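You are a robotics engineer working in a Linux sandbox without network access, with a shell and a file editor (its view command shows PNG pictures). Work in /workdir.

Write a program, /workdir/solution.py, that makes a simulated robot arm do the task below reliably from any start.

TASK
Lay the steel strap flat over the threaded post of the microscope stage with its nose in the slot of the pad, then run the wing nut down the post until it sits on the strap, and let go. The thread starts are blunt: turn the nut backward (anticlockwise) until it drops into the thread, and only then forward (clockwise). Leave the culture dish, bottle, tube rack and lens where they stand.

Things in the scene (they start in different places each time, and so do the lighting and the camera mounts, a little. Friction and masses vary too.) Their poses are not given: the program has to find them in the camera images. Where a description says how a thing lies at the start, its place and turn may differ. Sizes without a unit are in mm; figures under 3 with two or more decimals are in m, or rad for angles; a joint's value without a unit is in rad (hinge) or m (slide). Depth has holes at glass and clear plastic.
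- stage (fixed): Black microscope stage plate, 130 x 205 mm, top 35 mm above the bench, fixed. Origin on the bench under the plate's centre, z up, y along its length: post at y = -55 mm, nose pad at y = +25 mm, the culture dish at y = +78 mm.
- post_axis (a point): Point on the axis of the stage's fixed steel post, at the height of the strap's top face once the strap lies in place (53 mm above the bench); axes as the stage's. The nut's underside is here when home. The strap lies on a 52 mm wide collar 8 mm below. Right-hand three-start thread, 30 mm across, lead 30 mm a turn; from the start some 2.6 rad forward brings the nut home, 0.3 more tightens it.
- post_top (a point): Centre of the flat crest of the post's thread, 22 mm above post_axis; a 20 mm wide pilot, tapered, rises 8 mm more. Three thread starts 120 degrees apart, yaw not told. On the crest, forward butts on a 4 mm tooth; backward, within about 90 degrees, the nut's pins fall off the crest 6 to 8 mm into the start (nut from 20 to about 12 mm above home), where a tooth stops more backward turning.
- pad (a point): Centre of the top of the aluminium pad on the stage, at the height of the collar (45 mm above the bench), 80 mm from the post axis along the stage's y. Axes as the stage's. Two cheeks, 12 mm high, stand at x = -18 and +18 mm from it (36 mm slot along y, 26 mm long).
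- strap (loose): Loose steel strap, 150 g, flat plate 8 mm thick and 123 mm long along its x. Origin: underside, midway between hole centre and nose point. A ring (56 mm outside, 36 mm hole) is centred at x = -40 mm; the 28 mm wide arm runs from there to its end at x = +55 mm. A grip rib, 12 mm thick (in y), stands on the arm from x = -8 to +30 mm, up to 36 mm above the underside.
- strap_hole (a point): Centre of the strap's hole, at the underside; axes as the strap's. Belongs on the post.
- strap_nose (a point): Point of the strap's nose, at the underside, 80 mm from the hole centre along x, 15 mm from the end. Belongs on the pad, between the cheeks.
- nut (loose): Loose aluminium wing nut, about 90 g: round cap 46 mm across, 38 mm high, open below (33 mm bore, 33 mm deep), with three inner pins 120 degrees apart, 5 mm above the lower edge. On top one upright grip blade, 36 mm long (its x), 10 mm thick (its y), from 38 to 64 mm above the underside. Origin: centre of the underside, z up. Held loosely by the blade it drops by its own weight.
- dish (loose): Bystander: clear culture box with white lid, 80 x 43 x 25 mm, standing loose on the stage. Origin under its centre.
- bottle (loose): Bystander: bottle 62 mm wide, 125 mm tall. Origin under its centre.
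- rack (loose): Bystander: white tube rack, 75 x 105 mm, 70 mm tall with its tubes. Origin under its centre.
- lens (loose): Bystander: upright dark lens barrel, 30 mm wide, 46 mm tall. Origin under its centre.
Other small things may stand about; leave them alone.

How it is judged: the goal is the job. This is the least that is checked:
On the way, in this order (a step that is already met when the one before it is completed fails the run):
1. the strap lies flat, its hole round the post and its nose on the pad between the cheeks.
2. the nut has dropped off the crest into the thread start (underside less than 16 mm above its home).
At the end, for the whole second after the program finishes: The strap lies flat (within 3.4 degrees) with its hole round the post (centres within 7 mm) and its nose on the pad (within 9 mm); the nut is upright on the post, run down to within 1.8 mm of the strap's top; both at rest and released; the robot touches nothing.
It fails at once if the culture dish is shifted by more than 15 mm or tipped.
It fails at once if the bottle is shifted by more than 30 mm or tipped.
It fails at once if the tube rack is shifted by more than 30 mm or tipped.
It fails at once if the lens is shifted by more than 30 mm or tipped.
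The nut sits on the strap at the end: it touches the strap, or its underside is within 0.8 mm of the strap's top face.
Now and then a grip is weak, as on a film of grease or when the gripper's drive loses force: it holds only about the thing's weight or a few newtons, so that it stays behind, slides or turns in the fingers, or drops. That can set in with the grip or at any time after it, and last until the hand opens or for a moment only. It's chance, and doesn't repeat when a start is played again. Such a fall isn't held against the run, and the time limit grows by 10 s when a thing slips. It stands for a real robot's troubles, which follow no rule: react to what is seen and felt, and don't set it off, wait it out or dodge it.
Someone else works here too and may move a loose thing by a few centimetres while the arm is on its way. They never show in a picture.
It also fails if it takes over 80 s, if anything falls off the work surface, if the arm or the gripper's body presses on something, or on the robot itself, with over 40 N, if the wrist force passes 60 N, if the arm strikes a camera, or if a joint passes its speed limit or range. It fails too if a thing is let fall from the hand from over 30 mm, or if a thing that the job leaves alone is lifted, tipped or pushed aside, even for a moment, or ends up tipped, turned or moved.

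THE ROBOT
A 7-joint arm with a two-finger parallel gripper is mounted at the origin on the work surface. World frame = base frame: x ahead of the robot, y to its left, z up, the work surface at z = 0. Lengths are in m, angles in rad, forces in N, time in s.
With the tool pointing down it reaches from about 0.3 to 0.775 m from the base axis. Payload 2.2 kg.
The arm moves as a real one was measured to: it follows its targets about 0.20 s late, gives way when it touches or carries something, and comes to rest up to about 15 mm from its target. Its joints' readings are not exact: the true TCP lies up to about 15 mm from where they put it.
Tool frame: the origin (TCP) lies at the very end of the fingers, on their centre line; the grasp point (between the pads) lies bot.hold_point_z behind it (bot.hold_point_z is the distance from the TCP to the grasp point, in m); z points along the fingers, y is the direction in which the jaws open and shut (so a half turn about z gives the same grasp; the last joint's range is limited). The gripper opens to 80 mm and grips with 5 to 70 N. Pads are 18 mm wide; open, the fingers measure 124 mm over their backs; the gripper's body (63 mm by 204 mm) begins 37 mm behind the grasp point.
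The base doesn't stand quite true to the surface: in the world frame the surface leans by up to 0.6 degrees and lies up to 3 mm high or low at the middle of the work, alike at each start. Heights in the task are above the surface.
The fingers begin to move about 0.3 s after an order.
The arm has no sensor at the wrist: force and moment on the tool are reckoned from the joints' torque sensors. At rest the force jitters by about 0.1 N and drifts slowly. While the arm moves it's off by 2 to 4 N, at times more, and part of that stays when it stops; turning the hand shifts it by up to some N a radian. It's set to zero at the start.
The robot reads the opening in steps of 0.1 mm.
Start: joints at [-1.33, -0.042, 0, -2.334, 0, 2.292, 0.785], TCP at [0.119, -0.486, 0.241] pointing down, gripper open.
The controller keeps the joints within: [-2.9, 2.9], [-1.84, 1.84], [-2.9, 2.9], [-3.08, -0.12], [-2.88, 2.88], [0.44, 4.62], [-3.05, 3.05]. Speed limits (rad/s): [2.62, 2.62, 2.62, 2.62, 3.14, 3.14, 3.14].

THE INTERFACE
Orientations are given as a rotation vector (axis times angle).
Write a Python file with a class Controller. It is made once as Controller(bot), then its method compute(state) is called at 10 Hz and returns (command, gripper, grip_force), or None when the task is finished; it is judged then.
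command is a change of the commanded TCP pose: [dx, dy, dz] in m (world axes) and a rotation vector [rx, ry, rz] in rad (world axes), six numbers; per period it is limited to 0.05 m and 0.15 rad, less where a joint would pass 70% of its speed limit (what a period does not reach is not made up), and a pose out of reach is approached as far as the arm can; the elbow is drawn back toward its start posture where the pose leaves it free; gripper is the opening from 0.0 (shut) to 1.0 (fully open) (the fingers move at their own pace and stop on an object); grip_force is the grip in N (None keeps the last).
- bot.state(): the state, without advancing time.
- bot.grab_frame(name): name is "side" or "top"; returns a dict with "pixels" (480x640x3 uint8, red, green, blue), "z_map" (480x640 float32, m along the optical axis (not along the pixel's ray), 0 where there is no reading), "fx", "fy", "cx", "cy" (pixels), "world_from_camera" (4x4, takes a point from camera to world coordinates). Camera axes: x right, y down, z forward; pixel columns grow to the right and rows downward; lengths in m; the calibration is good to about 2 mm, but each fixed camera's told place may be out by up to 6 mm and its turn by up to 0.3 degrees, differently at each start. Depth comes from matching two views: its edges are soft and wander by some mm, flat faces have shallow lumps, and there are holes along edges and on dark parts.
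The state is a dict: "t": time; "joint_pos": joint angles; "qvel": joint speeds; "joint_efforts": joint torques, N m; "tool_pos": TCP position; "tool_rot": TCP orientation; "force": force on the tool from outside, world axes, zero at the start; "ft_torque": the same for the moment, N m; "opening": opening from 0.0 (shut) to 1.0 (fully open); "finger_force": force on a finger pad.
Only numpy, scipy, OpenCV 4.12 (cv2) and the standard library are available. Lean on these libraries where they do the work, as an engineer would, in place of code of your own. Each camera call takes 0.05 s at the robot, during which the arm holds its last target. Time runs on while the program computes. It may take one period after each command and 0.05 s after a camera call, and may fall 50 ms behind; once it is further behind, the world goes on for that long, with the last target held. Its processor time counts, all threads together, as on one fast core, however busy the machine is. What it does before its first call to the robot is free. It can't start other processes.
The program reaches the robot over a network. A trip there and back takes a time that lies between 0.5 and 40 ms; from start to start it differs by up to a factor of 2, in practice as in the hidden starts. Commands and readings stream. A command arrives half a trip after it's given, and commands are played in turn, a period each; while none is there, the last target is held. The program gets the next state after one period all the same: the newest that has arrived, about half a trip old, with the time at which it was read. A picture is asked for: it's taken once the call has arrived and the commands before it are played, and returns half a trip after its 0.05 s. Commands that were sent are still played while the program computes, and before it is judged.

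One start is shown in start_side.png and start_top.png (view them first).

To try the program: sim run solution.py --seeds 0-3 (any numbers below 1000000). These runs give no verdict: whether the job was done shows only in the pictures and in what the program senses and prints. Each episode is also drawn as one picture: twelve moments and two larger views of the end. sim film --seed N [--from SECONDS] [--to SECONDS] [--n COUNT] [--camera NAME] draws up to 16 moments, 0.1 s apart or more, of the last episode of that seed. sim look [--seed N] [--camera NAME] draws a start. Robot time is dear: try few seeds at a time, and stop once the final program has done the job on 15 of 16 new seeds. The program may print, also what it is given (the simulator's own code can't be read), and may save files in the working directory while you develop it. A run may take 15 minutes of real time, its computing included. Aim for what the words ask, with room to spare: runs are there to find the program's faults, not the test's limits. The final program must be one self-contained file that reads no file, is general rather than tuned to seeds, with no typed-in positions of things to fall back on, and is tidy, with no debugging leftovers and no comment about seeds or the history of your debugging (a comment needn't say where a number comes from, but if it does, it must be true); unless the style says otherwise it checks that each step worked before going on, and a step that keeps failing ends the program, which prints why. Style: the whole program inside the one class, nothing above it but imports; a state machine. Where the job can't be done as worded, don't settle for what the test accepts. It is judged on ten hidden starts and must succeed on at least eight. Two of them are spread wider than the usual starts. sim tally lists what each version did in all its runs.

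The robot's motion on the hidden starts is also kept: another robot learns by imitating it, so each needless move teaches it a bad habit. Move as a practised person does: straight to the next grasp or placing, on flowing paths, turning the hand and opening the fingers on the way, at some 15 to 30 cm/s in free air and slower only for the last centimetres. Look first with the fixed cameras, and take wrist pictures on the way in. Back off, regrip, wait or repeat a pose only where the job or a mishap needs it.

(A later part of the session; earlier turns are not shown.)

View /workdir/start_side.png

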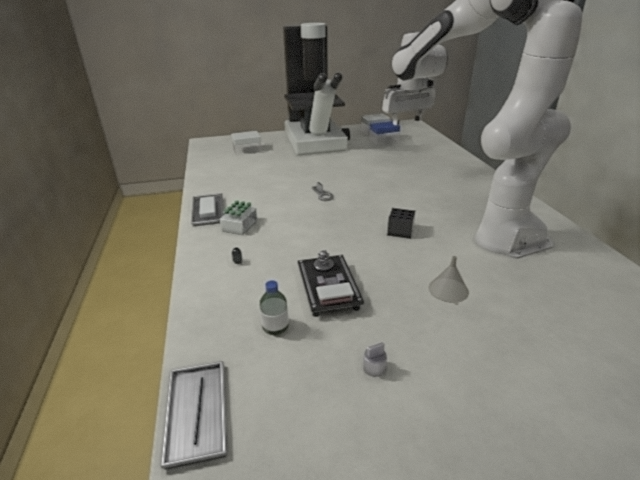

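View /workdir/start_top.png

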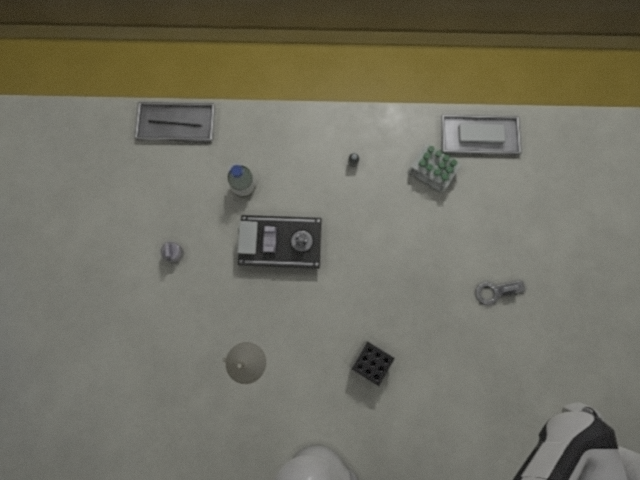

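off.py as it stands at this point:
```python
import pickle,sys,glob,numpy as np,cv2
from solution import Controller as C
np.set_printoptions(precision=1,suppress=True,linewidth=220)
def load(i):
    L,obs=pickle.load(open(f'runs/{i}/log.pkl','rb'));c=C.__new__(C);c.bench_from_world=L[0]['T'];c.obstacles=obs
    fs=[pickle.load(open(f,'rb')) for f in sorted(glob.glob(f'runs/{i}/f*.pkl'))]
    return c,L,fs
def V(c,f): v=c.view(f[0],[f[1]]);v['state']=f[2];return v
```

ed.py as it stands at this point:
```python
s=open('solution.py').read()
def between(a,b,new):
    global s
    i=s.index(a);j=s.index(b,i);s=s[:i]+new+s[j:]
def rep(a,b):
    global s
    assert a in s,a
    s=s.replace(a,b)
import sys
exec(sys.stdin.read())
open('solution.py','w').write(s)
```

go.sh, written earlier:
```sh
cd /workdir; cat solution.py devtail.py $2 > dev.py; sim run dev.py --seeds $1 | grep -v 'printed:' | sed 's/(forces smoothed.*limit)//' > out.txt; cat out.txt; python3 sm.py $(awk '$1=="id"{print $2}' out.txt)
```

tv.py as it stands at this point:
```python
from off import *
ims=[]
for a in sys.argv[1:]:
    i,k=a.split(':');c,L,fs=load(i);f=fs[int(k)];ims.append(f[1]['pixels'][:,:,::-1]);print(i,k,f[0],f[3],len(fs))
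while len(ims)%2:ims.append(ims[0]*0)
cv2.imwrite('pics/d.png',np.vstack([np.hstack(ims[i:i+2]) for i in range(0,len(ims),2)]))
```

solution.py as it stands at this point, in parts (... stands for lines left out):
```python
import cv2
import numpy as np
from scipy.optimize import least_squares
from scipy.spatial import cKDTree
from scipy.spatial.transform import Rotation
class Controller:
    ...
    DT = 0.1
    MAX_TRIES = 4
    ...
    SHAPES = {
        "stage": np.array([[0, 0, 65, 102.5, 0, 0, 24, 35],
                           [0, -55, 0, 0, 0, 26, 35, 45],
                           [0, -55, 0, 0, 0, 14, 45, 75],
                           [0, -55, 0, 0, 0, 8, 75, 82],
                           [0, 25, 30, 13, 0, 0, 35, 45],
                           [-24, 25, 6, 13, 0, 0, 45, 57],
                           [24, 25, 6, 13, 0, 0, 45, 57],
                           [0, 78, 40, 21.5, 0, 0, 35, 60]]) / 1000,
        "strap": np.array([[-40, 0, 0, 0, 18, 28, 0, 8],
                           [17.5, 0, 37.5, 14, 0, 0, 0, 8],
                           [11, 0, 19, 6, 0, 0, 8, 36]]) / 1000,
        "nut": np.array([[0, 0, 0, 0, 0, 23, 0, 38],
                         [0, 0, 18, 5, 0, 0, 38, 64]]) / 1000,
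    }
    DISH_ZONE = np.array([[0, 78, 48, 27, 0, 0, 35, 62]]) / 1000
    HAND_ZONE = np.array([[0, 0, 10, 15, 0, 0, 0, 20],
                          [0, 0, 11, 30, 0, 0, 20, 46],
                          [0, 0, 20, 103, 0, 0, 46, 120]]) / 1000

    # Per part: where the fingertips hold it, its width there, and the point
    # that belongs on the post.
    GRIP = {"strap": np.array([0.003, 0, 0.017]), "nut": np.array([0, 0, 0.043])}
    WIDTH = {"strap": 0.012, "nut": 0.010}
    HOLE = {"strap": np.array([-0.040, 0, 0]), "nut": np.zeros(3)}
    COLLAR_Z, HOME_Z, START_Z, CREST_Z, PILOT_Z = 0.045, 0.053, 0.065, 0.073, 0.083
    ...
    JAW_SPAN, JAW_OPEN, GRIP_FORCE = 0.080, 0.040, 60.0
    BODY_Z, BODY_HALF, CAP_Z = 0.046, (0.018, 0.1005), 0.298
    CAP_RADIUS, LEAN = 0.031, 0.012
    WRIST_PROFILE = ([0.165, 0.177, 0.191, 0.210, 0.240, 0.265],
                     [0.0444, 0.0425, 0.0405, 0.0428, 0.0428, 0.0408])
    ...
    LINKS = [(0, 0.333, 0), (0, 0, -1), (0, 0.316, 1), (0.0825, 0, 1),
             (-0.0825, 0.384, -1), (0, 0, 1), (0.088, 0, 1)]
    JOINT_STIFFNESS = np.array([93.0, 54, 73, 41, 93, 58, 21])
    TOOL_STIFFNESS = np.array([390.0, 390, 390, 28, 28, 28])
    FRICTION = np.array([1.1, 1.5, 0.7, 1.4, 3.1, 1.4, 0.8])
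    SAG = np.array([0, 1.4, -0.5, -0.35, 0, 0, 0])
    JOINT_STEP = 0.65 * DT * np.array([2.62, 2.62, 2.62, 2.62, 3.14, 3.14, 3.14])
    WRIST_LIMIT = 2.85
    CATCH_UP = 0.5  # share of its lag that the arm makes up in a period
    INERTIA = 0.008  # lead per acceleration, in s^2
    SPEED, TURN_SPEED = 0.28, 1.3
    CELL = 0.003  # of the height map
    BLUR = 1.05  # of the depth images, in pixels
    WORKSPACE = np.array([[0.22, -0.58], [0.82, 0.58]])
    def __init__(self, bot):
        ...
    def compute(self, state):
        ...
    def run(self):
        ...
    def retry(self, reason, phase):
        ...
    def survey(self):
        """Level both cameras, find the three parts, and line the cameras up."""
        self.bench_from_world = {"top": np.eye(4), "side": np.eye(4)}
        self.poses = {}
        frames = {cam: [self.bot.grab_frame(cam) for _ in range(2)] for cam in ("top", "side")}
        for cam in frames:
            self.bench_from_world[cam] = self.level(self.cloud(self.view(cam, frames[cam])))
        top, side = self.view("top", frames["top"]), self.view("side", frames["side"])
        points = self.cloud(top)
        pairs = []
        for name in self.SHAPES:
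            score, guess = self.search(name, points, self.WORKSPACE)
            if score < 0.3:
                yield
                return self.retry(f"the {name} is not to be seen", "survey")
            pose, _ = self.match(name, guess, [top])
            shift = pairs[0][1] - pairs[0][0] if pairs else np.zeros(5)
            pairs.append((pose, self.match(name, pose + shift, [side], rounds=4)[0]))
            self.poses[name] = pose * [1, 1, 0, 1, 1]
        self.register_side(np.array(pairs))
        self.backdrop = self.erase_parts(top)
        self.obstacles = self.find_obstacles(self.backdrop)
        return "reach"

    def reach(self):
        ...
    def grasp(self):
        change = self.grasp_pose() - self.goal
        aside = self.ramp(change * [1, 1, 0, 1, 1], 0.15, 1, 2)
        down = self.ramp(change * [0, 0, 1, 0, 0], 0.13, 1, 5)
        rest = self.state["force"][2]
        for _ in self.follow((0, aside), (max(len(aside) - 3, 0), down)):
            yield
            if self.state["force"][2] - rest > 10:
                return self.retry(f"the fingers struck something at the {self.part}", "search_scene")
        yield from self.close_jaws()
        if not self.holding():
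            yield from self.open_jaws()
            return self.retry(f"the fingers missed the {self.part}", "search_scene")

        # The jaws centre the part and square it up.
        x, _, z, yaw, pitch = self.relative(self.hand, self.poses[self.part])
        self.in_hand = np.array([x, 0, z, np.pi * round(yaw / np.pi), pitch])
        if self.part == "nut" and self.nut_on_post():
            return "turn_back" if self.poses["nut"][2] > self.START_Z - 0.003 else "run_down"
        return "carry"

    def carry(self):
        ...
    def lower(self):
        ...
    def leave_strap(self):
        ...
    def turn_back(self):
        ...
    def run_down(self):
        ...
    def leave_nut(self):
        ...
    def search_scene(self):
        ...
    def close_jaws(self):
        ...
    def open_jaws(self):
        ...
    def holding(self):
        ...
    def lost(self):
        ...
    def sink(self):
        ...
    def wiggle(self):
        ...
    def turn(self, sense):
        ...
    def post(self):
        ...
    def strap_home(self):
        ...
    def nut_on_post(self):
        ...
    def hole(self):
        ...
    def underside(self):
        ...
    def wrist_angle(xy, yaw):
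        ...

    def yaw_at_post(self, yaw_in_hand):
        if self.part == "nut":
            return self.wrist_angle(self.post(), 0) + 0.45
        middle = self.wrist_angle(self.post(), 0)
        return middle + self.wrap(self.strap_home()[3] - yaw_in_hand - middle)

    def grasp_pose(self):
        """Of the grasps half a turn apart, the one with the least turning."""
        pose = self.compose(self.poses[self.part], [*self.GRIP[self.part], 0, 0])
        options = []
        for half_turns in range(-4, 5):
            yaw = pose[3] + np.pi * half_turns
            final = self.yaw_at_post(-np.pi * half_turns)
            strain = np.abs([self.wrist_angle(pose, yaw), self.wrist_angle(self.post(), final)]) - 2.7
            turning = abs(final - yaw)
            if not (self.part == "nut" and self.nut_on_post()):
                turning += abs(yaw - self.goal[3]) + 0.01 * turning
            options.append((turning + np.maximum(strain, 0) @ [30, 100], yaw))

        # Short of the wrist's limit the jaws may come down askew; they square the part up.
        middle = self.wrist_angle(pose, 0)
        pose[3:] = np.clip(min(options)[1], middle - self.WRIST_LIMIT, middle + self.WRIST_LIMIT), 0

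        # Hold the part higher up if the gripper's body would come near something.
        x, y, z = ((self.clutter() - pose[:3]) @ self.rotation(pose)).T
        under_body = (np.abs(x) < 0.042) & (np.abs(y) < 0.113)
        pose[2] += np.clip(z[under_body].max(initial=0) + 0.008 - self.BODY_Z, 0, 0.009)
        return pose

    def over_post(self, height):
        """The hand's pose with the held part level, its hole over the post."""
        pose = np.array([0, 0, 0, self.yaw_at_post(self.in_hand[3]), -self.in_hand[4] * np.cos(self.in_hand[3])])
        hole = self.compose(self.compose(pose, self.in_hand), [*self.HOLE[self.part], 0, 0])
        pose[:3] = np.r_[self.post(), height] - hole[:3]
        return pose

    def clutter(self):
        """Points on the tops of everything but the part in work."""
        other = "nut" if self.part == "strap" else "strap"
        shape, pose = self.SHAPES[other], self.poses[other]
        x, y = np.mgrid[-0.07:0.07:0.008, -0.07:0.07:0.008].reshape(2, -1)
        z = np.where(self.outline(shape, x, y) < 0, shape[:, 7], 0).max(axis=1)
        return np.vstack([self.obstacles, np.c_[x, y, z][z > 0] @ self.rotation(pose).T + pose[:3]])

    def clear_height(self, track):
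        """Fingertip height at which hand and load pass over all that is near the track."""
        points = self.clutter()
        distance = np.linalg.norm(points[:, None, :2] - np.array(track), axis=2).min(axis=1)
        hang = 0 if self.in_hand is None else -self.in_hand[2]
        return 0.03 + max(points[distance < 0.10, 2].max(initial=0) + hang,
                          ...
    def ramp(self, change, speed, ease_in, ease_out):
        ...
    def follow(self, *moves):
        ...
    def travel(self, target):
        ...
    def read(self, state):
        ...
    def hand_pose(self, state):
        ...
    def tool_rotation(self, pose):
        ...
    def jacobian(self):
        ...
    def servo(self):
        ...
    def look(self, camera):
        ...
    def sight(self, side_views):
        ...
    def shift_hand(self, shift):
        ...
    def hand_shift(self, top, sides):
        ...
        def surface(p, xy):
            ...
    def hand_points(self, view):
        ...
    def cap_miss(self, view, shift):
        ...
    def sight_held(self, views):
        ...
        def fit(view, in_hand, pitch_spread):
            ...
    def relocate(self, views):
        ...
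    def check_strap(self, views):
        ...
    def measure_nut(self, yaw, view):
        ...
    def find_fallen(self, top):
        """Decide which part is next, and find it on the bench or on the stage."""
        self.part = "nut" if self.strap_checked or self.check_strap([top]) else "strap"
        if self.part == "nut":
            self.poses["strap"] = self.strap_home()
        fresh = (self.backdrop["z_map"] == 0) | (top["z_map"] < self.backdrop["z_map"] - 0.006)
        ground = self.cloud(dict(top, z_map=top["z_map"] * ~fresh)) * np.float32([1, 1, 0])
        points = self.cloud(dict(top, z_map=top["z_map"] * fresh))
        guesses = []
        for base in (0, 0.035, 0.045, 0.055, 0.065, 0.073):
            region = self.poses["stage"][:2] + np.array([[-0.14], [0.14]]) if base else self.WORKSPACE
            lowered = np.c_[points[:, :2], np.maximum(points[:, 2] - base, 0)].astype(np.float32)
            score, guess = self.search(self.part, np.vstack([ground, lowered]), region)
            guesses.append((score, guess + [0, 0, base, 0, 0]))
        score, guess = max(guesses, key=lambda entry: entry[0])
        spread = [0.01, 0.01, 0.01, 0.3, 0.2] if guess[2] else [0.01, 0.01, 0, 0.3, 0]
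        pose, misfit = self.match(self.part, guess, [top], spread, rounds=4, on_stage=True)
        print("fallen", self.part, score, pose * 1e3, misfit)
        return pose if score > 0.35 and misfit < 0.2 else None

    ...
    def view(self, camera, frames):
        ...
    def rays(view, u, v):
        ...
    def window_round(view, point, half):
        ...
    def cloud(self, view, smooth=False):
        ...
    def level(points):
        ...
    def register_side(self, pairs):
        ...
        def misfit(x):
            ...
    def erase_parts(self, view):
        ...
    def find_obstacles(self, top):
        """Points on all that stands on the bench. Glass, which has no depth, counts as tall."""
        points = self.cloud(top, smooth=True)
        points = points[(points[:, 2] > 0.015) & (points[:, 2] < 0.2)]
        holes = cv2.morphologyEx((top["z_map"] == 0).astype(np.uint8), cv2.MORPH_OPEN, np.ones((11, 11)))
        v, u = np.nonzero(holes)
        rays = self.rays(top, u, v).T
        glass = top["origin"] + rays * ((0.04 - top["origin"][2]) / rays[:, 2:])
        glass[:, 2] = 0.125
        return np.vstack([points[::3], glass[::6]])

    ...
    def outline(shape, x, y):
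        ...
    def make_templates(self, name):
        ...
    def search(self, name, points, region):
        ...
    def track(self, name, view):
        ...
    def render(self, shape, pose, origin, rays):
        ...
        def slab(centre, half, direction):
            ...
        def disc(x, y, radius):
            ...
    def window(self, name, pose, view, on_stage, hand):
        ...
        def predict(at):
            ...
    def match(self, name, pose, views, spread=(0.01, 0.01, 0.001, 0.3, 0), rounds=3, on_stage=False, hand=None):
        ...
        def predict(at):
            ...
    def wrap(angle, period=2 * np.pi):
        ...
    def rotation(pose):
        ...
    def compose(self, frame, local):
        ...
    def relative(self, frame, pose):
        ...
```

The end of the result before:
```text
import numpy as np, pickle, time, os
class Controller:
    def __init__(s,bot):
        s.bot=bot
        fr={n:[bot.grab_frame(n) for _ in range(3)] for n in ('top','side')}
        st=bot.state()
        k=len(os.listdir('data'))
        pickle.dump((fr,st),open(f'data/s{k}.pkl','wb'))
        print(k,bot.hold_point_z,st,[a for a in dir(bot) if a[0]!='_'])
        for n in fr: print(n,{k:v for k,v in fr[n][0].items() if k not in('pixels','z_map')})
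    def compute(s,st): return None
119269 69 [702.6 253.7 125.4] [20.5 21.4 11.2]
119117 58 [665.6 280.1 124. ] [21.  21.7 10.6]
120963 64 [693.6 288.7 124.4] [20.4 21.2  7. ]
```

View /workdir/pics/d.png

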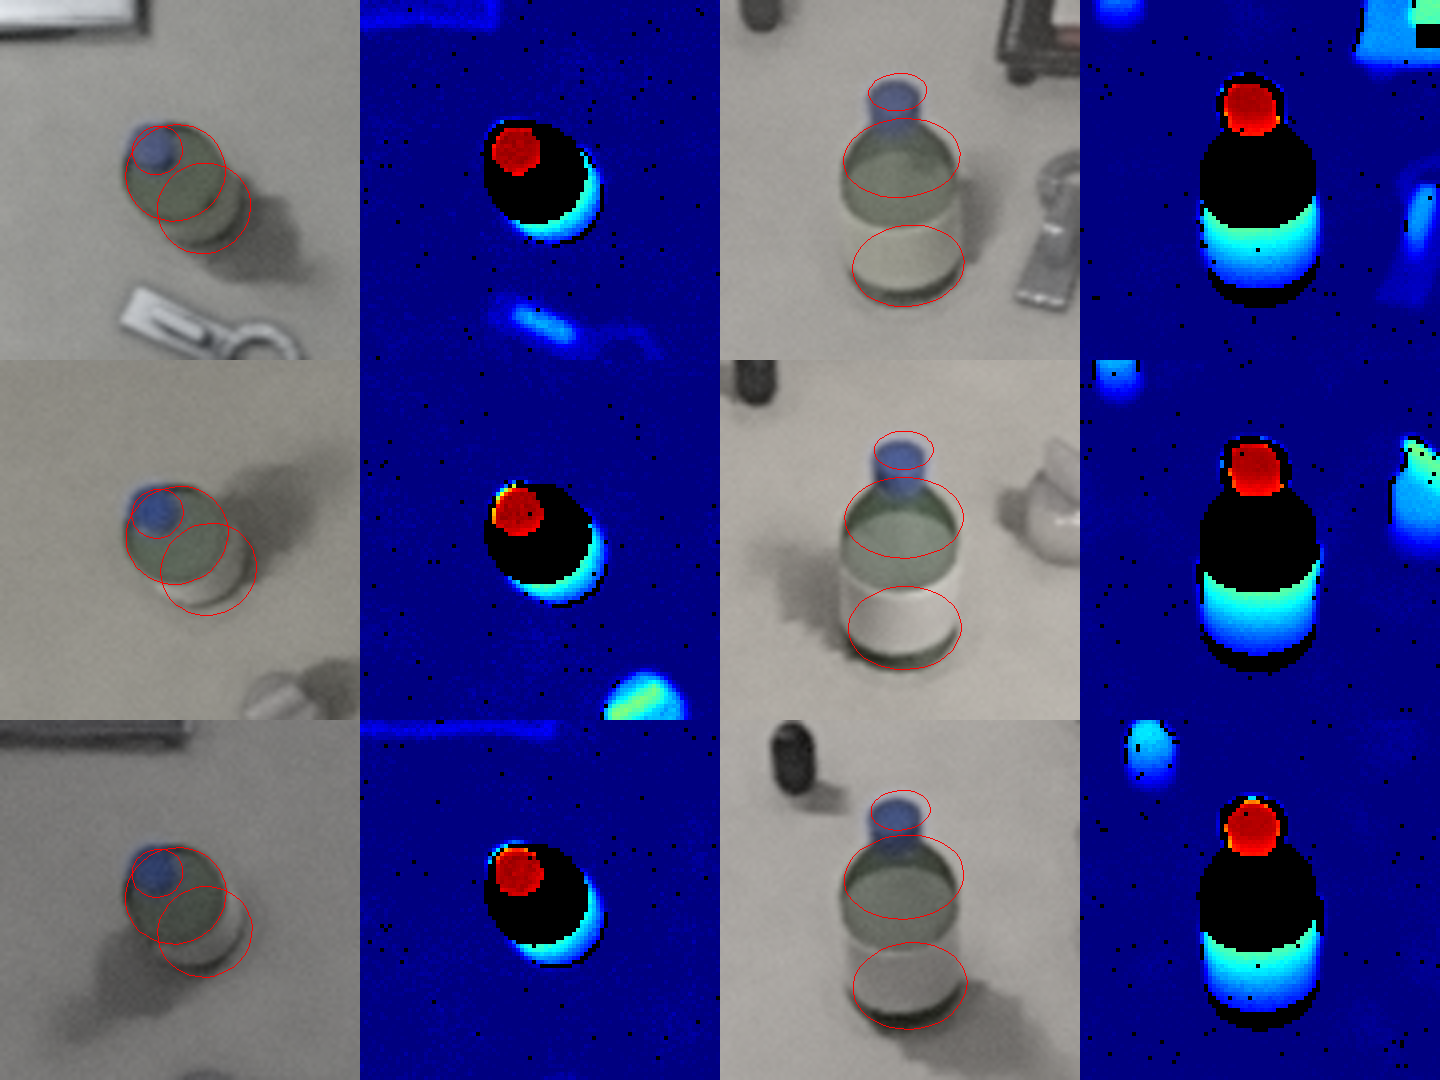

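```bash
cd /workdir && sim tally | tail -4 | cut -c1-200; mkdir -p sv; cat > svt.py <<'E'

import pickle as _pk
_B=Controller
class Controller(_B):
    def compute(s,st):
        g=s.bot.grab_frame;fr=[]
        class B:
            def grab_frame(_,n): f=g(n);fr.append(f);return f
        s.bot=B();sc=[];se=s.search
        def search(*a): r=se(*a);sc.append(round(float(r[0]),2));return r
        s.search=search
        _B.compute(s,st)
        i='%d'%(fr[0]['world_from_camera'][2,3]*1e7);print('id',i,sc,{k:(v[[0,1,3]]).round(2).tolist() for k,v in s.poses.items()})
        _pk.dump((fr[:2],s.poses,s.bench_from_world,s.goal),open('sv/'+i+'.pkl','wb'))
E
cat solution.py svt.py > svy.py; sim run svy.py --seeds 40-79 | grep -E 'id ' | cut -c1-170
```

```text
version 16, dev.py: 1 runs, on seeds 28; peak wrist force 8 N, highest fall 0 mm, largest shift of a thing to be left alone 0 mm
version 17, dev.py: 1 runs, on seeds 27; peak wrist force 8 N, highest fall 59 mm, largest shift of a thing to be left alone 0 mm
version 18, dev.py: 6 runs, on seeds 28-33; peak wrist force 18 N, highest fall 0 mm, largest shift of a thing to be left alone 7 mm
The program as it stands hasn't run.
    id 12039707 [0.7, 0.71, 0.63] {'stage': [0.52, -0.07, 5.74], 'strap': [0.39, -0.25, 0.34], 'nut': [0.44, 0.22, 1.03]}
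    id 11915300 [0.55, 0.69, 0.44] {'stage': [0.68, -0.05, 0.43], 'strap': [0.49, -0.4, 3.07], 'nut': [0.55, 0.39, 2.59]}
    id 12026323 [0.68, 0.71, 0.53] {'stage': [0.65, -0.04, 0.24], 'strap': [0.55, 0.3, 2.35], 'nut': [0.56, -0.38, 2.45]}
    id 11916491 [0.57, 0.63, 0.55] {'stage': [0.59, -0.16, 0.43], 'strap': [0.45, 0.25, 3.79], 'nut': [0.39, -0.25, 2.21]}
    id 12071098 [0.73, 0.69, 0.51] {'stage': [0.49, 0.02, 0.55], 'strap': [0.62, -0.25, 1.64], 'nut': [0.51, 0.38, 1.5]}
    id 11941249 [0.58, 0.68, 0.61] {'stage': [0.54, 0.04, 0.35], 'strap': [0.45, 0.2, 3.51], 'nut': [0.42, -0.16, 0.16]}
    id 12112265 [0.52, 0.69, 0.5] {'stage': [0.7, -0.05, 0.16], 'strap': [0.48, -0.36, 5.17], 'nut': [0.52, 0.17, 2.01]}
    id 11988648 [0.71, 0.77, 0.56] {'stage': [0.46, 0.07, 5.8], 'strap': [0.57, -0.18, 3.66], 'nut': [0.4, 0.22, 1.09]}
    id 11938962 [0.68, 0.64, 0.52] {'stage': [0.47, -0.03, 0.23], 'strap': [0.53, 0.3, 5.34], 'nut': [0.55, -0.36, 1.73]}
    id 12047511 [0.56, 0.66, 0.39] {'stage': [0.56, 0.02, 0.16], 'strap': [0.44, -0.29, 5.61], 'nut': [0.47, 0.43, 0.06]}
    id 11865406 [0.7, 0.74, 0.6] {'stage': [0.56, 0.0, 0.58], 'strap': [0.57, 0.34, 4.19], 'nut': [0.51, -0.17, 2.71]}
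    id 12160801 [0.69, 0.76, 0.53] {'stage': [0.54, 0.1, 5.96], 'strap': [0.48, -0.26, 4.22], 'nut': [0.36, 0.4, 1.03]}
    id 12081319 [0.69, 0.77, 0.54] {'stage': [0.54, 0.04, 5.7], 'strap': [0.46, 0.25, 1.05], 'nut': [0.51, -0.35, 1.93]}
    id 11997865 [0.71, 0.66, 0.47] {'stage': [0.43, -0.08, 0.52], 'strap': [0.57, -0.29, 0.63], 'nut': [0.52, 0.38, 2.74]}
    id 12154715 [0.66, 0.71, 0.45] {'stage': [0.59, -0.04, 0.07], 'strap': [0.4, 0.23, 2.52], 'nut': [0.6, -0.35, 1.32]}
    id 12239018 [0.63, 0.74, 0.44] {'stage': [0.63, -0.03, 5.97], 'strap': [0.39, -0.25, 3.18], 'nut': [0.57, 0.37, 1.63]}
    id 12231651 [0.73, 0.73, 0.5] {'stage': [0.5, 0.01, 0.27], 'strap': [0.58, 0.27, 0.22], 'nut': [0.49, -0.29, 1.32]}
    id 11994533 [0.6, 0.76, 0.53] {'stage': [0.62, -0.12, 6.09], 'strap': [0.49, -0.37, 4.73], 'nut': [0.47, 0.37, 1.05]}
    id 12067509 [0.62, 0.64, 0.57] {'stage': [0.6, -0.03, 5.94], 'strap': [0.58, 0.22, 0.65], 'nut': [0.54, -0.18, 2.37]}
    id 11924283 [0.55, 0.75, 0.56] {'stage': [0.45, -0.03, 6.11], 'strap': [0.41, -0.4, 4.7], 'nut': [0.53, 0.36, 2.3]}
    id 12189711 [0.62, 0.78, 0.53] {'stage': [0.65, -0.06, 0.58], 'strap': [0.51, -0.21, -0.04], 'nut': [0.43, 0.22, 2.3]}
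    id 12038376 [0.68, 0.61, 0.54] {'stage': [0.64, 0.14, 0.26], 'strap': [0.53, 0.31, 3.0], 'nut': [0.41, -0.28, 2.39]}
    id 12202187 [0.69, 0.76, 0.55] {'stage': [0.62, 0.03, 6.03], 'strap': [0.43, -0.21, 5.45], 'nut': [0.37, 0.27, 2.48]}
    id 11952662 [0.69, 0.65, 0.57] {'stage': [0.67, 0.16, 0.01], 'strap': [0.49, -0.37, 5.94], 'nut': [0.37, 0.26, 1.74]}
    id 11856121 [0.68, 0.69, 0.47] {'stage': [0.53, -0.05, 6.07], 'strap': [0.41, -0.21, 4.58], 'nut': [0.41, 0.37, 2.71]}
    id 11922282 [0.68, 0.73, 0.5] {'stage': [0.49, 0.05, 5.96], 'strap': [0.54, 0.28, 3.09], 'nut': [0.47, -0.39, 2.9]}
    id 11999836 [0.59, 0.62, 0.54] {'stage': [0.49, 0.06, 0.18], 'strap': [0.46, 0.23, 3.52], 'nut': [0.55, -0.21, 1.6]}
    id 12012572 [0.64, 0.76, 0.45] {'stage': [0.63, -0.15, 6.04], 'strap': [0.48, 0.36, 3.65], 'nut': [0.47, -0.35, 0.42]}
    id 11952029 [0.59, 0.77, 0.5] {'stage': [0.49, 0.01, 0.17], 'strap': [0.54, -0.29, 6.0], 'nut': [0.53, 0.4, 1.9]}
    id 12163494 [0.68, 0.7, 0.55] {'stage': [0.52, 0.08, 0.28], 'strap': [0.46, -0.31, 4.74], 'nut': [0.56, 0.32, 0.88]}
    id 12120932 [0.71, 0.78, 0.47] {'stage': [0.6, 0.02, 0.55], 'strap': [0.45, 0.18, 1.49], 'nut': [0.59, -0.28, 0.51]}
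    id 12079530 [0.58, 0.65, 0.54] {'stage': [0.61, -0.01, 0.17], 'strap': [0.61, -0.34, 0.94], 'nut': [0.5, 0.25, 2.28]}
    id 11963485 [0.68, 0.74, 0.55] {'stage': [0.5, -0.1, 5.81], 'strap': [0.53, -0.3, 5.97], 'nut': [0.47, 0.37, 1.02]}
    id 12208851 [0.7, 0.65, 0.57] {'stage': [0.46, 0.08, 0.58], 'strap': [0.42, 0.27, 4.56], 'nut': [0.48, -0.28, 1.51]}
    id 11900647 [0.62, 0.71, 0.53] {'stage': [0.51, -0.11, 0.21], 'strap': [0.59, 0.36, 2.3], 'nut': [0.41, -0.33, 1.0]}
    id 12186603 [0.68, 0.74, 0.53] {'stage': [0.45, -0.05, 0.22], 'strap': [0.45, 0.25, 5.76], 'nut': [0.59, -0.31, 1.62]}
    id 11842843 [0.67, 0.7, 0.52] {'stage': [0.69, 0.13, 0.27], 'strap': [0.37, -0.32, 4.02], 'nut': [0.51, 0.34, 0.65]}
    id 12198106 [0.65, 0.67, 0.57] {'stage': [0.57, -0.07, 6.08], 'strap': [0.45, -0.3, 4.61], 'nut': [0.38, 0.28, 2.6]}
    id 11930971 [0.58, 0.75, 0.58] {'stage': [0.5, -0.04, 0.43], 'strap': [0.53, 0.32, 1.83], 'nut': [0.57, -0.22, 1.67]}
    id 11946538 [0.72, 0.73, 0.44] {'stage': [0.55, 0.03, 5.73], 'strap': [0.48, 0.35, 0.46], 'nut': [0.54, -0.35, 0.35]}
```

```bash
cd /workdir && cat > cl2.py <<'E'
from off import *
for f in sorted(glob.glob('sv/*.pkl')):
    fr,poses,T,goal=pickle.load(open(f,'rb'));c=C.__new__(C);c.poses=poses;c.bench_from_world=T;c.goal=goal
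    top=c.view('top',fr);P=c.cloud(c.erase_parts(top),True);B=P[(P[:,2]>.11)&(P[:,2]<.14)&(P[:,0]>.5)];b=np.median(B,0)
    P=P[(P[:,2]>.02)&(P[:,2]<.11)];s=f[3:11]
    for n,po in(('strap',poses['strap']),('nut',poses['nut']),('home',c.strap_home())):
        g=c.compose(po,[*C.GRIP['nut' if n=='nut' else 'strap'],0,0]);x,y,_=(b-g[:3])@c.rotation(g)
        d=np.hypot(max(abs(x)-.0315,0),max(abs(y)-.102,0))-.031
        X,Y,Z=((P-g[:3])@c.rotation(g)).T;e=np.linalg.norm(np.maximum([abs(X)-.0315,abs(Y)-.102,.046-Z],0),axis=0)
        k=Z>0.03;s+='  | %s D %3.0f clear %3.0f other %3.0f (D %3.0f)'%(n,np.hypot(x,y)*1e3,d*1e3,e.min()*1e3,np.hypot(X,Y)[k].min(initial=1)*1e3)
    print(s,(b[:2]*1e3).round())
E
python3 cl2.py
```

```text
11842843  | strap D 680 clear 591 other  80 (D 185)  | nut D  90 clear -11 other  36 (D 318)  | home D 217 clear 150 other  29 (D 1000) [597. 316.]
11856121  | strap D 309 clear 175 other  24 (D 130)  | nut D 670 clear 554 other 231 (D 473)  | home D 251 clear 119 other  27 (D 1000) [ 714. -230.]
11865406  | strap D 645 clear 525 other   0 (D  97)  | nut D 226 clear 162 other  41 (D 142)  | home D 313 clear 247 other  28 (D 1000) [ 702. -293.]
11900647  | strap D 181 clear 111 other 118 (D 153)  | nut D 677 clear 613 other 104 (D 188)  | home D 447 clear 329 other  27 (D 1000) [739. 263.]
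11915300  | strap D 262 clear 151 other 154 (D 245)  | nut D 644 clear 521 other 160 (D 238)  | home D 179 clear 106 other  26 (D 1000) [ 696. -242.]
11916491  | strap D 264 clear 151 other 155 (D 236)  | nut D 587 clear 450 other  77 (D 221)  | home D 418 clear 300 other  27 (D 1000) [715. 233.]
11922282  | strap D 244 clear 171 other  38 (D 144)  | nut D 668 clear 530 other 128 (D 206)  | home D 331 clear 215 other  27 (D 1000) [771. 202.]
11924283  | strap D 317 clear 180 other 183 (D 261)  | nut D 694 clear 594 other  81 (D 212)  | home D 376 clear 246 other  26 (D 1000) [ 710. -310.]
11930971  | strap D 178 clear  56 other  71 (D 182)  | nut D 493 clear 406 other  19 (D 119)  | home D 360 clear 229 other  27 (D 1000) [695. 258.]
11938962  | strap D 236 clear 117 other 122 (D 207)  | nut D 670 clear 568 other  42 (D 159)  | home D 432 clear 300 other  27 (D 1000) [767. 270.]
11941249  | strap D 283 clear 221 other   0 (D  78)  | nut D 541 clear 416 other  77 (D 192)  | home D 314 clear 185 other  26 (D 1000) [714. 294.]
11946538  | strap D 242 clear 127 other 125 (D 222)  | nut D 656 clear 524 other 122 (D 165)  | home D 314 clear 251 other  27 (D 1000) [711. 281.]
11952029  | strap D 140 clear  74 other  83 (D 125)  | nut D 709 clear 642 other 101 (D 430)  | home D 352 clear 263 other  29 (D 1000) [ 684. -294.]
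11952662  | strap D 190 clear  68 other  73 (D 172)  | nut D 606 clear 519 other 145 (D 332)  | home D 415 clear 352 other  27 (D 1000) [ 657. -271.]
11963485  | strap D 229 clear 133 other  28 (D 138)  | nut D 674 clear 542 other 118 (D 251)  | home D 288 clear 155 other  26 (D 1000) [ 751. -240.]
11988648  | strap D 473 clear 352 other  69 (D 131)  | nut D 301 clear 173 other  26 (D 198)  | home D 323 clear 241 other  27 (D 1000) [699. 273.]
11994533  | strap D 230 clear  92 other 101 (D 208)  | nut D 712 clear 584 other 106 (D 546)  | home D 196 clear  94 other  27 (D 1000) [ 707. -305.]
11997865  | strap D 173 clear  91 other  51 (D 147)  | nut D 673 clear 547 other 121 (D 165)  | home D 346 clear 245 other  27 (D 1000) [ 740. -258.]
11999836  | strap D 289 clear 216 other   0 (D  78)  | nut D 512 clear 419 other  47 (D 184)  | home D 332 clear 199 other  28 (D 1000) [739. 265.]
12012572  | strap D 279 clear 147 other 150 (D 252)  | nut D 625 clear 505 other 105 (D 197)  | home D 391 clear 329 other  26 (D 1000) [724. 220.]
12026323  | strap D 179 clear  90 other  99 (D 154)  | nut D 667 clear 530 other  35 (D 216)  | home D 318 clear 227 other  28 (D 1000) [721. 263.]
12038376  | strap D 633 clear 497 other  22 (D  94)  | nut D 321 clear 207 other 149 (D 428)  | home D 436 clear 373 other  25 (D 1000) [ 734. -294.]
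12039707  | strap D 584 clear 468 other  46 (D 145)  | nut D 263 clear 135 other 111 (D 333)  | home D 376 clear 314 other  26 (D 1000) [696. 245.]
12047511  | strap D 583 clear 445 other 112 (D 210)  | nut D 300 clear 181 other 197 (D 474)  | home D 263 clear 155 other  28 (D 1000) [692. 235.]
12067509  | strap D 143 clear  63 other  53 (D 116)  | nut D 465 clear 327 other  11 (D  97)  | home D 312 clear 248 other  28 (D 1000) [723. 246.]
12071098  | strap D 113 clear -21 other  11 (D  82)  | nut D 660 clear 564 other 129 (D 264)  | home D 346 clear 276 other  24 (D 1000) [ 733. -237.]
12079530  | strap D 620 clear 512 other  40 (D  87)  | nut D 160 clear  28 other  57 (D 320)  | home D 305 clear 227 other  27 (D 1000) [655. 278.]
12081319  | strap D 541 clear 407 other  40 (D 151)  | nut D 247 clear 110 other 129 (D 330)  | home D 311 clear 174 other  28 (D 1000) [ 725. -218.]
12112265  | strap D 606 clear 478 other  64 (D 171)  | nut D 205 clear  68 other  84 (D 319)  | home D 259 clear 186 other  26 (D 1000) [728. 194.]
12120932  | strap D 504 clear 396 other  39 (D 128)  | nut D 103 clear  38 other  62 (D 247)  | home D 278 clear 208 other  25 (D 1000) [ 692. -258.]
12154715  | strap D 555 clear 476 other 175 (D 236)  | nut D 215 clear 122 other 143 (D 241)  | home D 216 clear 103 other  26 (D 1000) [ 754. -197.]
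12160801  | strap D 205 clear  68 other  73 (D 178)  | nut D 765 clear 632 other 150 (D 359)  | home D 405 clear 290 other  26 (D 1000) [ 681. -292.]
12163494  | strap D 213 clear  80 other  83 (D 184)  | nut D 627 clear 499 other  33 (D 158)  | home D 394 clear 328 other  27 (D 1000) [ 674. -298.]
12186603  | strap D 536 clear 433 other 105 (D 203)  | nut D 159 clear  34 other  72 (D 230)  | home D 303 clear 180 other  25 (D 1000) [ 719. -212.]
12189711  | strap D 489 clear 352 other  55 (D 160)  | nut D 279 clear 153 other 162 (D 409)  | home D 317 clear 202 other  26 (D 1000) [706. 239.]
12198106  | strap D 642 clear 558 other 115 (D 194)  | nut D 325 clear 223 other 230 (D 432)  | home D 393 clear 327 other  24 (D 1000) [704. 283.]
12202187  | strap D 317 clear 208 other  92 (D 157)  | nut D 653 clear 568 other 217 (D 302)  | home D 318 clear 206 other  28 (D 1000) [ 744. -268.]
12208851  | strap D 621 clear 507 other  45 (D  87)  | nut D 235 clear 101 other 112 (D 304)  | home D 430 clear 367 other  27 (D 1000) [ 711. -279.]
12231651  | strap D 139 clear  73 other  63 (D 111)  | nut D 604 clear 535 other 113 (D 224)  | home D 343 clear 214 other  25 (D 1000) [718. 270.]
12239018  | strap D 291 clear 223 other  59 (D 142)  | nut D 661 clear 596 other  74 (D 185)  | home D 245 clear 152 other  28 (D 1000) [ 674. -286.]
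```

```bash
cd /workdir && python3 ed.py <<'E'
between('    def grasp_pose(self):','    def over_post','''    def grasp_pose(self):
        """Of the roomiest grasp and its twin half a turn away, the one with the least turning."""
        pose = self.roomy_grasp()
        options = []
        for half_turns in range(-4, 5):
            yaw = pose[3] + np.pi * half_turns
            final = self.yaw_at_post(-np.pi * half_turns)
            strain = np.abs([self.wrist_angle(pose, yaw), self.wrist_angle(self.post(), final)]) - 2.7
            turning = abs(final - yaw)
            if not (self.part == "nut" and self.nut_on_post()):
                turning += abs(yaw - self.goal[3]) + 0.01 * turning
            options.append((turning + np.maximum(strain, 0) @ [30, 100], yaw))
        middle = self.wrist_angle(pose, 0)
        pose[3:] = np.clip(min(options)[1], middle - self.WRIST_LIMIT, middle + self.WRIST_LIMIT), 0
        return pose

    def roomy_grasp(self):
        """The grasp nearest the usual one that keeps the hand clear of its neighbours.

        It may hold the part higher up, further along or askew: the jaws square it up.
        """
        part, points = self.poses[self.part], self.clutter()
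        points = points[np.linalg.norm(points[:, :2] - part[:2], axis=1) < 0.17]
        options = []
        for along, most_skew in self.GRIP_PLACES[self.part]:
            grip = self.GRIP[self.part] + [along, 0, 0]
            for skew in np.arange(-most_skew, most_skew + 0.05, 0.1):
                pose = self.compose(part, [*grip, skew, 0])
                x, y, z = ((points - pose[:3]) @ self.rotation(pose)).T
                beside = self.outline(self.HAND_ROOM, x, y)
                swept = self.outline(self.SHAPES[self.part], x + grip[0], y).min(initial=1)
                cost = 0.008 * abs(skew) + 0.1 * along + (max(0.008 - swept, 0) if abs(skew) > 0.05 else 0)
                for rise in (0, 0.004, 0.008, 0.012):
                    # The hand's height is surer than its place, so room below it counts for more.
                    room = np.maximum(beside, 2 * (self.HAND_ROOM[:, 6] + rise - z[:, None])).min(initial=1)
                    options.append((cost + 0.25 * rise + max(0.015 - room, 0), pose + [0, 0, rise, 0, 0]))
        return min(options, key=lambda option: option[0])[1]

''')
between('''    HAND_ZONE =''','''    WIDTH =''','''    # What the shut hand hides from a camera, and the room that the open hand needs.
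    HAND_ZONE = np.array([[0, 0, 10, 15, 0, 0, 0, 20],
                          [0, 0, 11, 30, 0, 0, 20, 46],
                          [0, 0, 20, 103, 0, 0, 46, 120]]) / 1000
    HAND_ROOM = np.array([[0, 0, 10, 42, 0, 0, 0, 46],
                          [0, 0, 31.5, 102, 0, 0, 46, 120]]) / 1000

    # Per part: where the fingertips hold it; how far further along they may, and how
    # far askew there; its width; and the point that belongs on the post.
    GRIP = {"strap": np.array([0.003, 0, 0.017]), "nut": np.array([0, 0, 0.043])}
    GRIP_PLACES = {"strap": [(0, 0.3), (0.008, 0.6), (0.016, 0.3)], "nut": [(0, 0.6)]}
''')
rep('''        x, _, z, yaw, pitch = self.relative(self.hand, self.poses[self.part])
        self.in_hand = np.array([x, 0, z, np.pi * round(yaw / np.pi), pitch])
''','''        _, _, z, yaw, pitch = self.relative(self.hand, self.poses[self.part])
        along, yaw = self.relative(self.poses[self.part] * [1, 1, 1, 1, 0], self.hand)[0], np.pi * round(yaw / np.pi)
        self.in_hand = np.array([-along * np.cos(yaw), 0, z, yaw, pitch])
''')
rep('(0.04 - top["origin"][2])','(0.065 - top["origin"][2])')
rep('if score < 0.3:','if score < 0.23:')
rep('score > 0.35 and misfit < 0.2','score > 0.32 and misfit < 0.2')
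E
cat > cl3.py <<'E'
from off import *
import time
ims=[]
for n_,f in enumerate(sorted(glob.glob('sv/*.pkl'))):
    fr,poses,T,goal=pickle.load(open(f,'rb'));c=C.__new__(C);c.poses=poses;c.bench_from_world=T;c.goal=goal
    top=c.view('top',fr);c.obstacles=c.find_obstacles(c.erase_parts(top));P=c.obstacles;B=c.cloud(top,True);B=B[(B[:,2]>.11)&(B[:,2]<.14)&(B[:,0]>.5)];b=np.median(B,0)
    for c.part in('strap','nut'):
        if c.part=='nut': c.poses=dict(poses,strap=c.strap_home())
        t=time.time();g=c.roomy_grasp();t=time.time()-t;r=c.relative(c.poses[c.part],g)-np.r_[C.GRIP[c.part],0,0]
        if abs(r).max()>1e-4:
            x,y,_=(b-g[:3])@c.rotation(g);d=np.hypot(max(abs(x)-.0315,0),max(abs(y)-.102,0))-.031
            print(f[3:11],c.part,r*1e3,'bottle clear %.0f'%(d*1e3),'%.3f s'%t)
            S=1200;im=np.full((360,360,3),255,np.uint8);pr=lambda p:((p[...,:2]-g[:2])*S*[1,-1]+180).astype(np.int32)
            for p in P[np.argsort(P[:,2])]:
                if np.linalg.norm(p[:2]-g[:2])<.2: cv2.circle(im,tuple(pr(p).tolist()),2,(0,0,255) if p[2]>.1 else (0,140,255) if p[2]>.066 else (0,200,0) if p[2]>.055 else (190,190,190),-1)
            cv2.circle(im,tuple(pr(b).tolist()),int(.031*S),(0,0,0))
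            for sh,po,col in((C.HAND_ROOM,g,(255,0,0)),(C.SHAPES[c.part],c.poses[c.part],(0,0,0))):
              for x,y,hx,hy,ri,ro,z0,z1 in sh:
                a=np.linspace(0,6.283,40);e=np.c_[np.cos(a),np.sin(a)]*ro if ro else np.array([[1,1],[1,-1],[-1,-1],[-1,1]])*[hx,hy]
                cv2.polylines(im,[pr(np.c_[e+[x,y],np.zeros(len(e))]@c.rotation(po).T+po[:3])],True,col)
            cv2.putText(im,'%s up %.0f'%(f[3:11],r[2]*1e3),(5,15),0,.5,(0,0,0));ims.append(im)
while len(ims)%4:ims.append(im*0)
cv2.imwrite('pics/d.png',np.vstack([np.hstack(ims[i:i+4]) for i in range(0,len(ims),4)]))
E
export OMP_NUM_THREADS=1 OPENBLAS_NUM_THREADS=1; python3 cl3.py
```

View /workdir/pics/d.png

```text
11842843 nut [   0.    0.    0. -300.    0.] bottle clear 9 0.002 s
11865406 strap [   8.    0.    0. -400.    0.] bottle clear 502 0.004 s
11941249 strap [ 0.  0. 12.  0.  0.] bottle clear 221 0.005 s
11999836 strap [ 0. -0. 12.  0.  0.] bottle clear 216 0.005 s
12071098 strap [   8.   -0.    0. -600.    0.] bottle clear -1 0.003 s
12198106 nut [  0.   0.   0. 300.   0.] bottle clear 251 0.002 s
```

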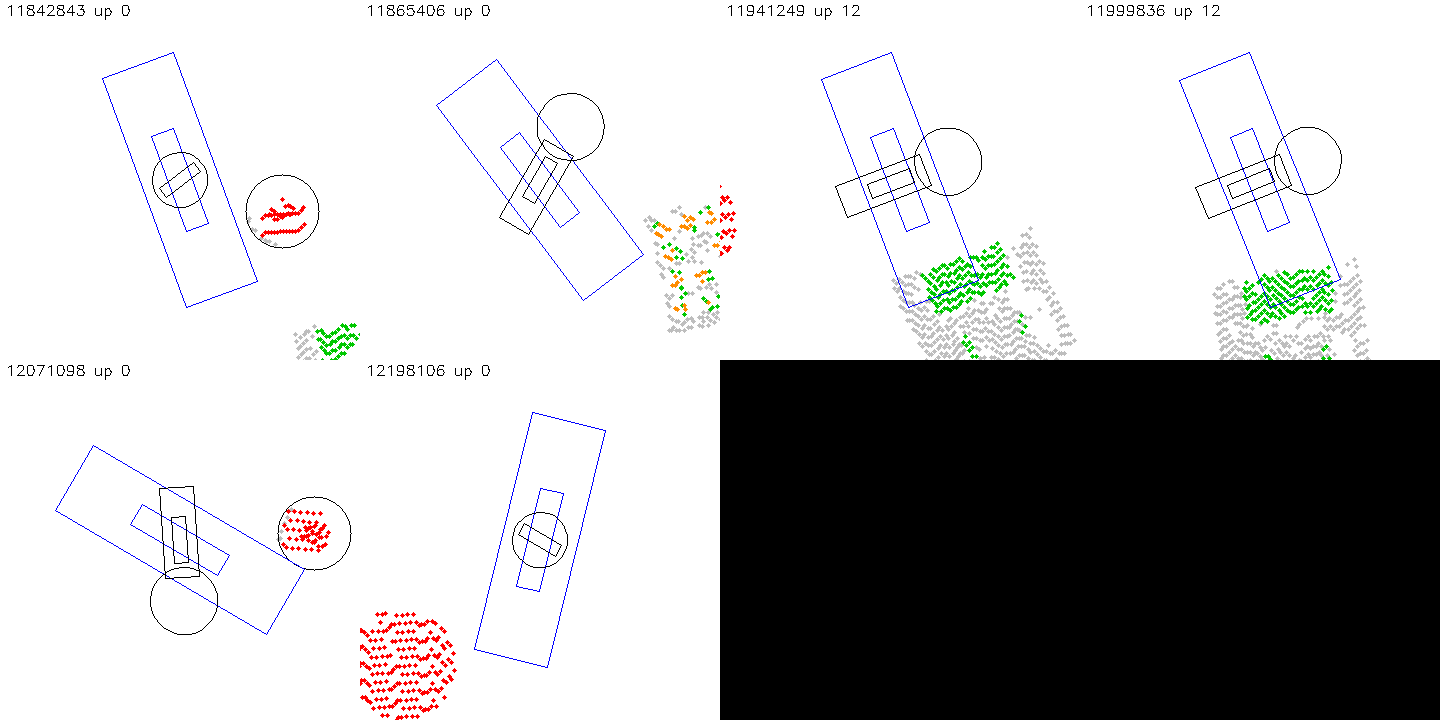

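```bash
cd /workdir && python3 ed.py <<'E'
rep('''        return np.vstack([points[::3], glass[::6]])''','''
        # The bottle is wider than its cap, which is all that shows of its upper half.
        angles = np.arange(12) * np.pi / 6
        wide = points[points[:, 2] > 0.11][::4, None] + 0.021 * np.c_[np.cos(angles), np.sin(angles), 0 * angles]
        return np.vstack([points[::3], glass[::6], wide.reshape(-1, 3)])''')
rep('cost + 0.25 * rise +','cost + 60 * rise ** 2 +')
rep('[(0, 0.3), (0.008, 0.6), (0.016, 0.3)], "nut": [(0, 0.6)]','[(0, 0.3), (0.008, 0.7), (0.016, 0.3)], "nut": [(0, 0.7)]')
E
export OMP_NUM_THREADS=1 OPENBLAS_NUM_THREADS=1; python3 cl3.py; for s in 29 44 50 76; do bash go.sh $s | grep -vE 'first|second|drawn|^1 run' | cut -c1-250; sim tally | tail -2 | head -1; done
```

```text
11842843 nut [   0.    0.    0. -500.    0.] bottle clear 18 0.002 s
11865406 strap [   8.    0.    0. -400.    0.] bottle clear 502 0.004 s
11941249 strap [   0.    0.    8. -100.    0.] bottle clear 220 0.005 s
11999836 strap [ 0. -0.  8.  0.  0.] bottle clear 216 0.005 s
12071098 strap [  8.  -0.   0. 700.   0.] bottle clear 12 0.004 s
12198106 nut [  0.   0.   0. 300.   0.] bottle clear 251 0.002 s
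seed 29: ran (31.37 s, 1.24 s of it while the program computed)
  peaks : {'wrist_N': 13.93, 'joint_speed': 0.42}
    reloc 0.976034 0.785151 0.008695652173913044 [-0.5  0.6 -1.  14.3  0. ]
    held [-11.6   0.  -16.1   0.   -1.3] [6.3 0.8 0.9]
    strap [-1.  -0.2 -0.  13.1  3.7] 0.023343373493975902
    reloc 0.888656 0.8501053 0.031746031746031744 [-0.7 -1.   0.2 -7.8  0. ]
    held [ -0.5   0.  -43.5   0.    2.2] [-3.2  0.3  0.4]
    nut [  0.6  -1.7  -1.7 -23.2   0. ] 0.05370843989769821 True
    Done: the nut sits on the strap.
    id 119269
== 119269
reach@0.0 grasp@5.9 carry@8.0 lower@11.2 leave_strap@15.2 reach@15.7 grasp@18.0 carry@19.6 lower@22.2 turn_back@23.6 run_down@25.4 leave_nut@28.5 None@29.7
   lower strap at84 [ 0.3  1.1 83.9] end [-3.5 -2.4 45.4] turn -0.00 dF [4.6 5.2 9.6] off [-6.8  1.4 -6.4] grip 60 gap 11.5
   lower nut at84 [-0.3 -0.4 84.9] end [ 0.6 -0.1 72.7] turn 0.00 dF [2.  1.1 3.2] off [-7.4 -1.4 -6.4] grip 60 gap 9.6
   turn_back nut at84  end [-1.5 -1.2 65. ] turn 1.10 dF [12.6  6.2 12.1] off [-7.4 -1.4 -6.4] grip 60 gap 9.6
   run_down nut at84  end [ 2.3 -2.2 53.1] turn -2.80 dF [ 7.  15.5  8.9] off [-7.4 -1.4 -6.4] grip 60 gap 9.6
version 20, dev.py: 1 runs, on seeds 29; peak wrist force 14 N, highest fall 0 mm, largest shift of a thing to be left alone 0 mm
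seed 44: ran (30.88 s, 1.04 s of it while the program computed)
  peaks : {'wrist_N': 8.44, 'joint_speed': 0.39}
    reloc 0.9478213 0.90416634 0.00625 [  1.    0.   -0.6 -33.1   0. ]
    held [  11.1    0.   -16.7 3141.6    1.9] [-5.2 -0.1  1.1]
    strap [ 2.3  1.8  0.6  1.6 19.5] 0.03785011355034065
    reloc 0.969229 0.94180745 0.025 [ 0.4 -1.3  0.4 19.4  0. ]
    held [ -0.8   0.  -42.4   0.    0.3] [0.7 0.8 0.4]
    nut [  0.6   0.8  -1.1 -95.2   0. ] 0.023376623376623377 True
    Done: the nut sits on the strap.
    id 120710
== 120710
reach@0.0 grasp@4.6 carry@6.7 lower@9.9 leave_strap@12.2 reach@12.7 grasp@16.1 carry@17.6 lower@20.9 turn_back@22.3 run_down@25.0 leave_nut@28.1 None@29.3
   lower strap at84 [-0.9 -0.1 83.5] end [ 1.3  0.3 45. ] turn -0.00 dF [2.1 1.9 3.5] off [-3.1 -0.6 -5.3] grip 60 gap 11.5
   lower nut at84 [-0.1  1.2 85. ] end [ 0.6  0.8 75.7] turn 0.00 dF [3.5 2.5 7.2] off [-2.2 -1.4 -6.2] grip 60 gap 9.6
   turn_back nut at84  end [-1.7 -0.1 65. ] turn 1.83 dF [8.1 3.1 8.9] off [-2.2 -1.4 -6.2] grip 60 gap 9.6
   run_down nut at84  end [ 2.4  1.1 52.6] turn -2.75 dF [6.5 5.9 5.6] off [-2.2 -1.4 -6.2] grip 60 gap 9.6
version 20, dev.py: 2 runs, on seeds 29,44; peak wrist force 14 N, highest fall 0 mm, largest shift of a thing to be left alone 0 mm
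seed 50: ran (30.42 s, 1.25 s of it while the program computed)
  peaks : {'wrist_N': 9.71, 'joint_speed': 0.41}
    reloc 0.9847145 0.8678594 0.0020920502092050207 [ 0.4  0.2 -0.6  6.   0. ]
    held [  10.3    0.   -15.1 3141.6    1.9] [-0.7  0.8  1.3]
    strap [ 3.1  1.3 -0.9 25.9 -1.7] 0.0572655690765927
    reloc 0.8915917 0.8593438 0.023746701846965697 [   0.2   -2.7    0.6 3011.8    0. ]
    held [  -0.8    0.   -43.  3141.6    0.3] [ 1.6 -0.1 -0.2]
    nut [ 0.5  0.1  0.4 -9.8  0. ] 0.06077348066298342 True
    Done: the nut sits on the strap.
    id 118654
== 118654
reach@0.0 grasp@6.2 carry@7.9 lower@11.1 leave_strap@13.8 reach@14.3 grasp@16.4 carry@18.0 lower@21.1 turn_back@22.4 run_down@24.5 leave_nut@27.6 None@28.8
   lower strap at84 [-0.4  0.7 83.4] end [ 0.9 -0.  45.2] turn -0.00 dF [2.1 2.9 1.4] off [-11.3  -6.9  -8.1] grip 60 gap 11.5
   lower nut at84 [ 0.1 -2.2 82.5] end [ 0.8 -1.  72.6] turn 0.00 dF [1.5 1.2 4.3] off [-11.1  -6.3  -7.5] grip 60 gap 9.6
   turn_back nut at84  end [ 1.5 -0.8 65.1] turn 1.34 dF [3.7 5.3 6.9] off [-11.1  -6.3  -7.5] grip 60 gap 9.6
   run_down nut at84  end [ 2.  -0.4 53. ] turn -2.82 dF [7.2 8.7 9.1] off [-11.1  -6.3  -7.5] grip 60 gap 9.6
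version 20, dev.py: 3 runs, on seeds 29,44,50; peak wrist force 14 N, highest fall 0 mm, largest shift of a thing to be left alone 0 mm
seed 76: ran (30.59 s, 1.17 s of it while the program computed)
  peaks : {'wrist_N': 9.2, 'joint_speed': 0.52}; upsets: ['strap was moved 20 mm at 2.6 s']
    reloc 0.980884 0.6502716 0.02710843373493976 [14.3  9.4 -1.1 -1.   0. ]
    held [   3.3    0.   -16.4 3141.6   -0.4] [0.6 2.  2. ]
    strap [ 3.1  0.6 -0.5 18.1 -9.4] 0.040633608815427
    reloc 0.9356414 0.8974433 0.006613756613756613 [ -0.6   0.2  -0.9 -11.4   0. ]
    held [ -1.4   0.  -44.5   0.    0.6] [4.5 1.1 1.3]
    nut [ 0.8 -0.6 -0.3 11.2  0. ] 0.07860262008733625 True
    Done: the nut sits on the strap.
    id 118428
== 118428
reach@0.0 grasp@4.3 carry@6.0 lower@9.8 leave_strap@12.2 reach@12.7 grasp@15.5 carry@17.4 lower@20.9 turn_back@22.3 run_down@24.8 leave_nut@27.9 None@29.1
   lower strap at84 [-0.6 -0.9 84.7] end [ 0.2 -0.4 46.2] turn -0.00 dF [1.5 2.1 6.3] off [ -5.9   3.8 -10. ] grip 60 gap 11.5
   lower nut at84 [ 0.   0.3 83.8] end [ 0.7  0.1 76.8] turn -0.00 dF [2.4 1.3 4.7] off [-5.4  4.9 -9.9] grip 60 gap 9.6
   turn_back nut at84  end [ 0.8  0.6 65.8] turn 1.68 dF [3.6 3.  8.1] off [-5.4  4.9 -9.9] grip 60 gap 9.6
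   run_down nut at84  end [ 1.7  0.2 53.1] turn -2.87 dF [4.2 3.8 6.1] off [-5.4  4.9 -9.9] grip 60 gap 9.6
version 20, dev.py: 4 runs, on seeds 29,44,50,76; peak wrist force 14 N, highest fall 0 mm, largest shift of a thing to be left alone 0 mm
```

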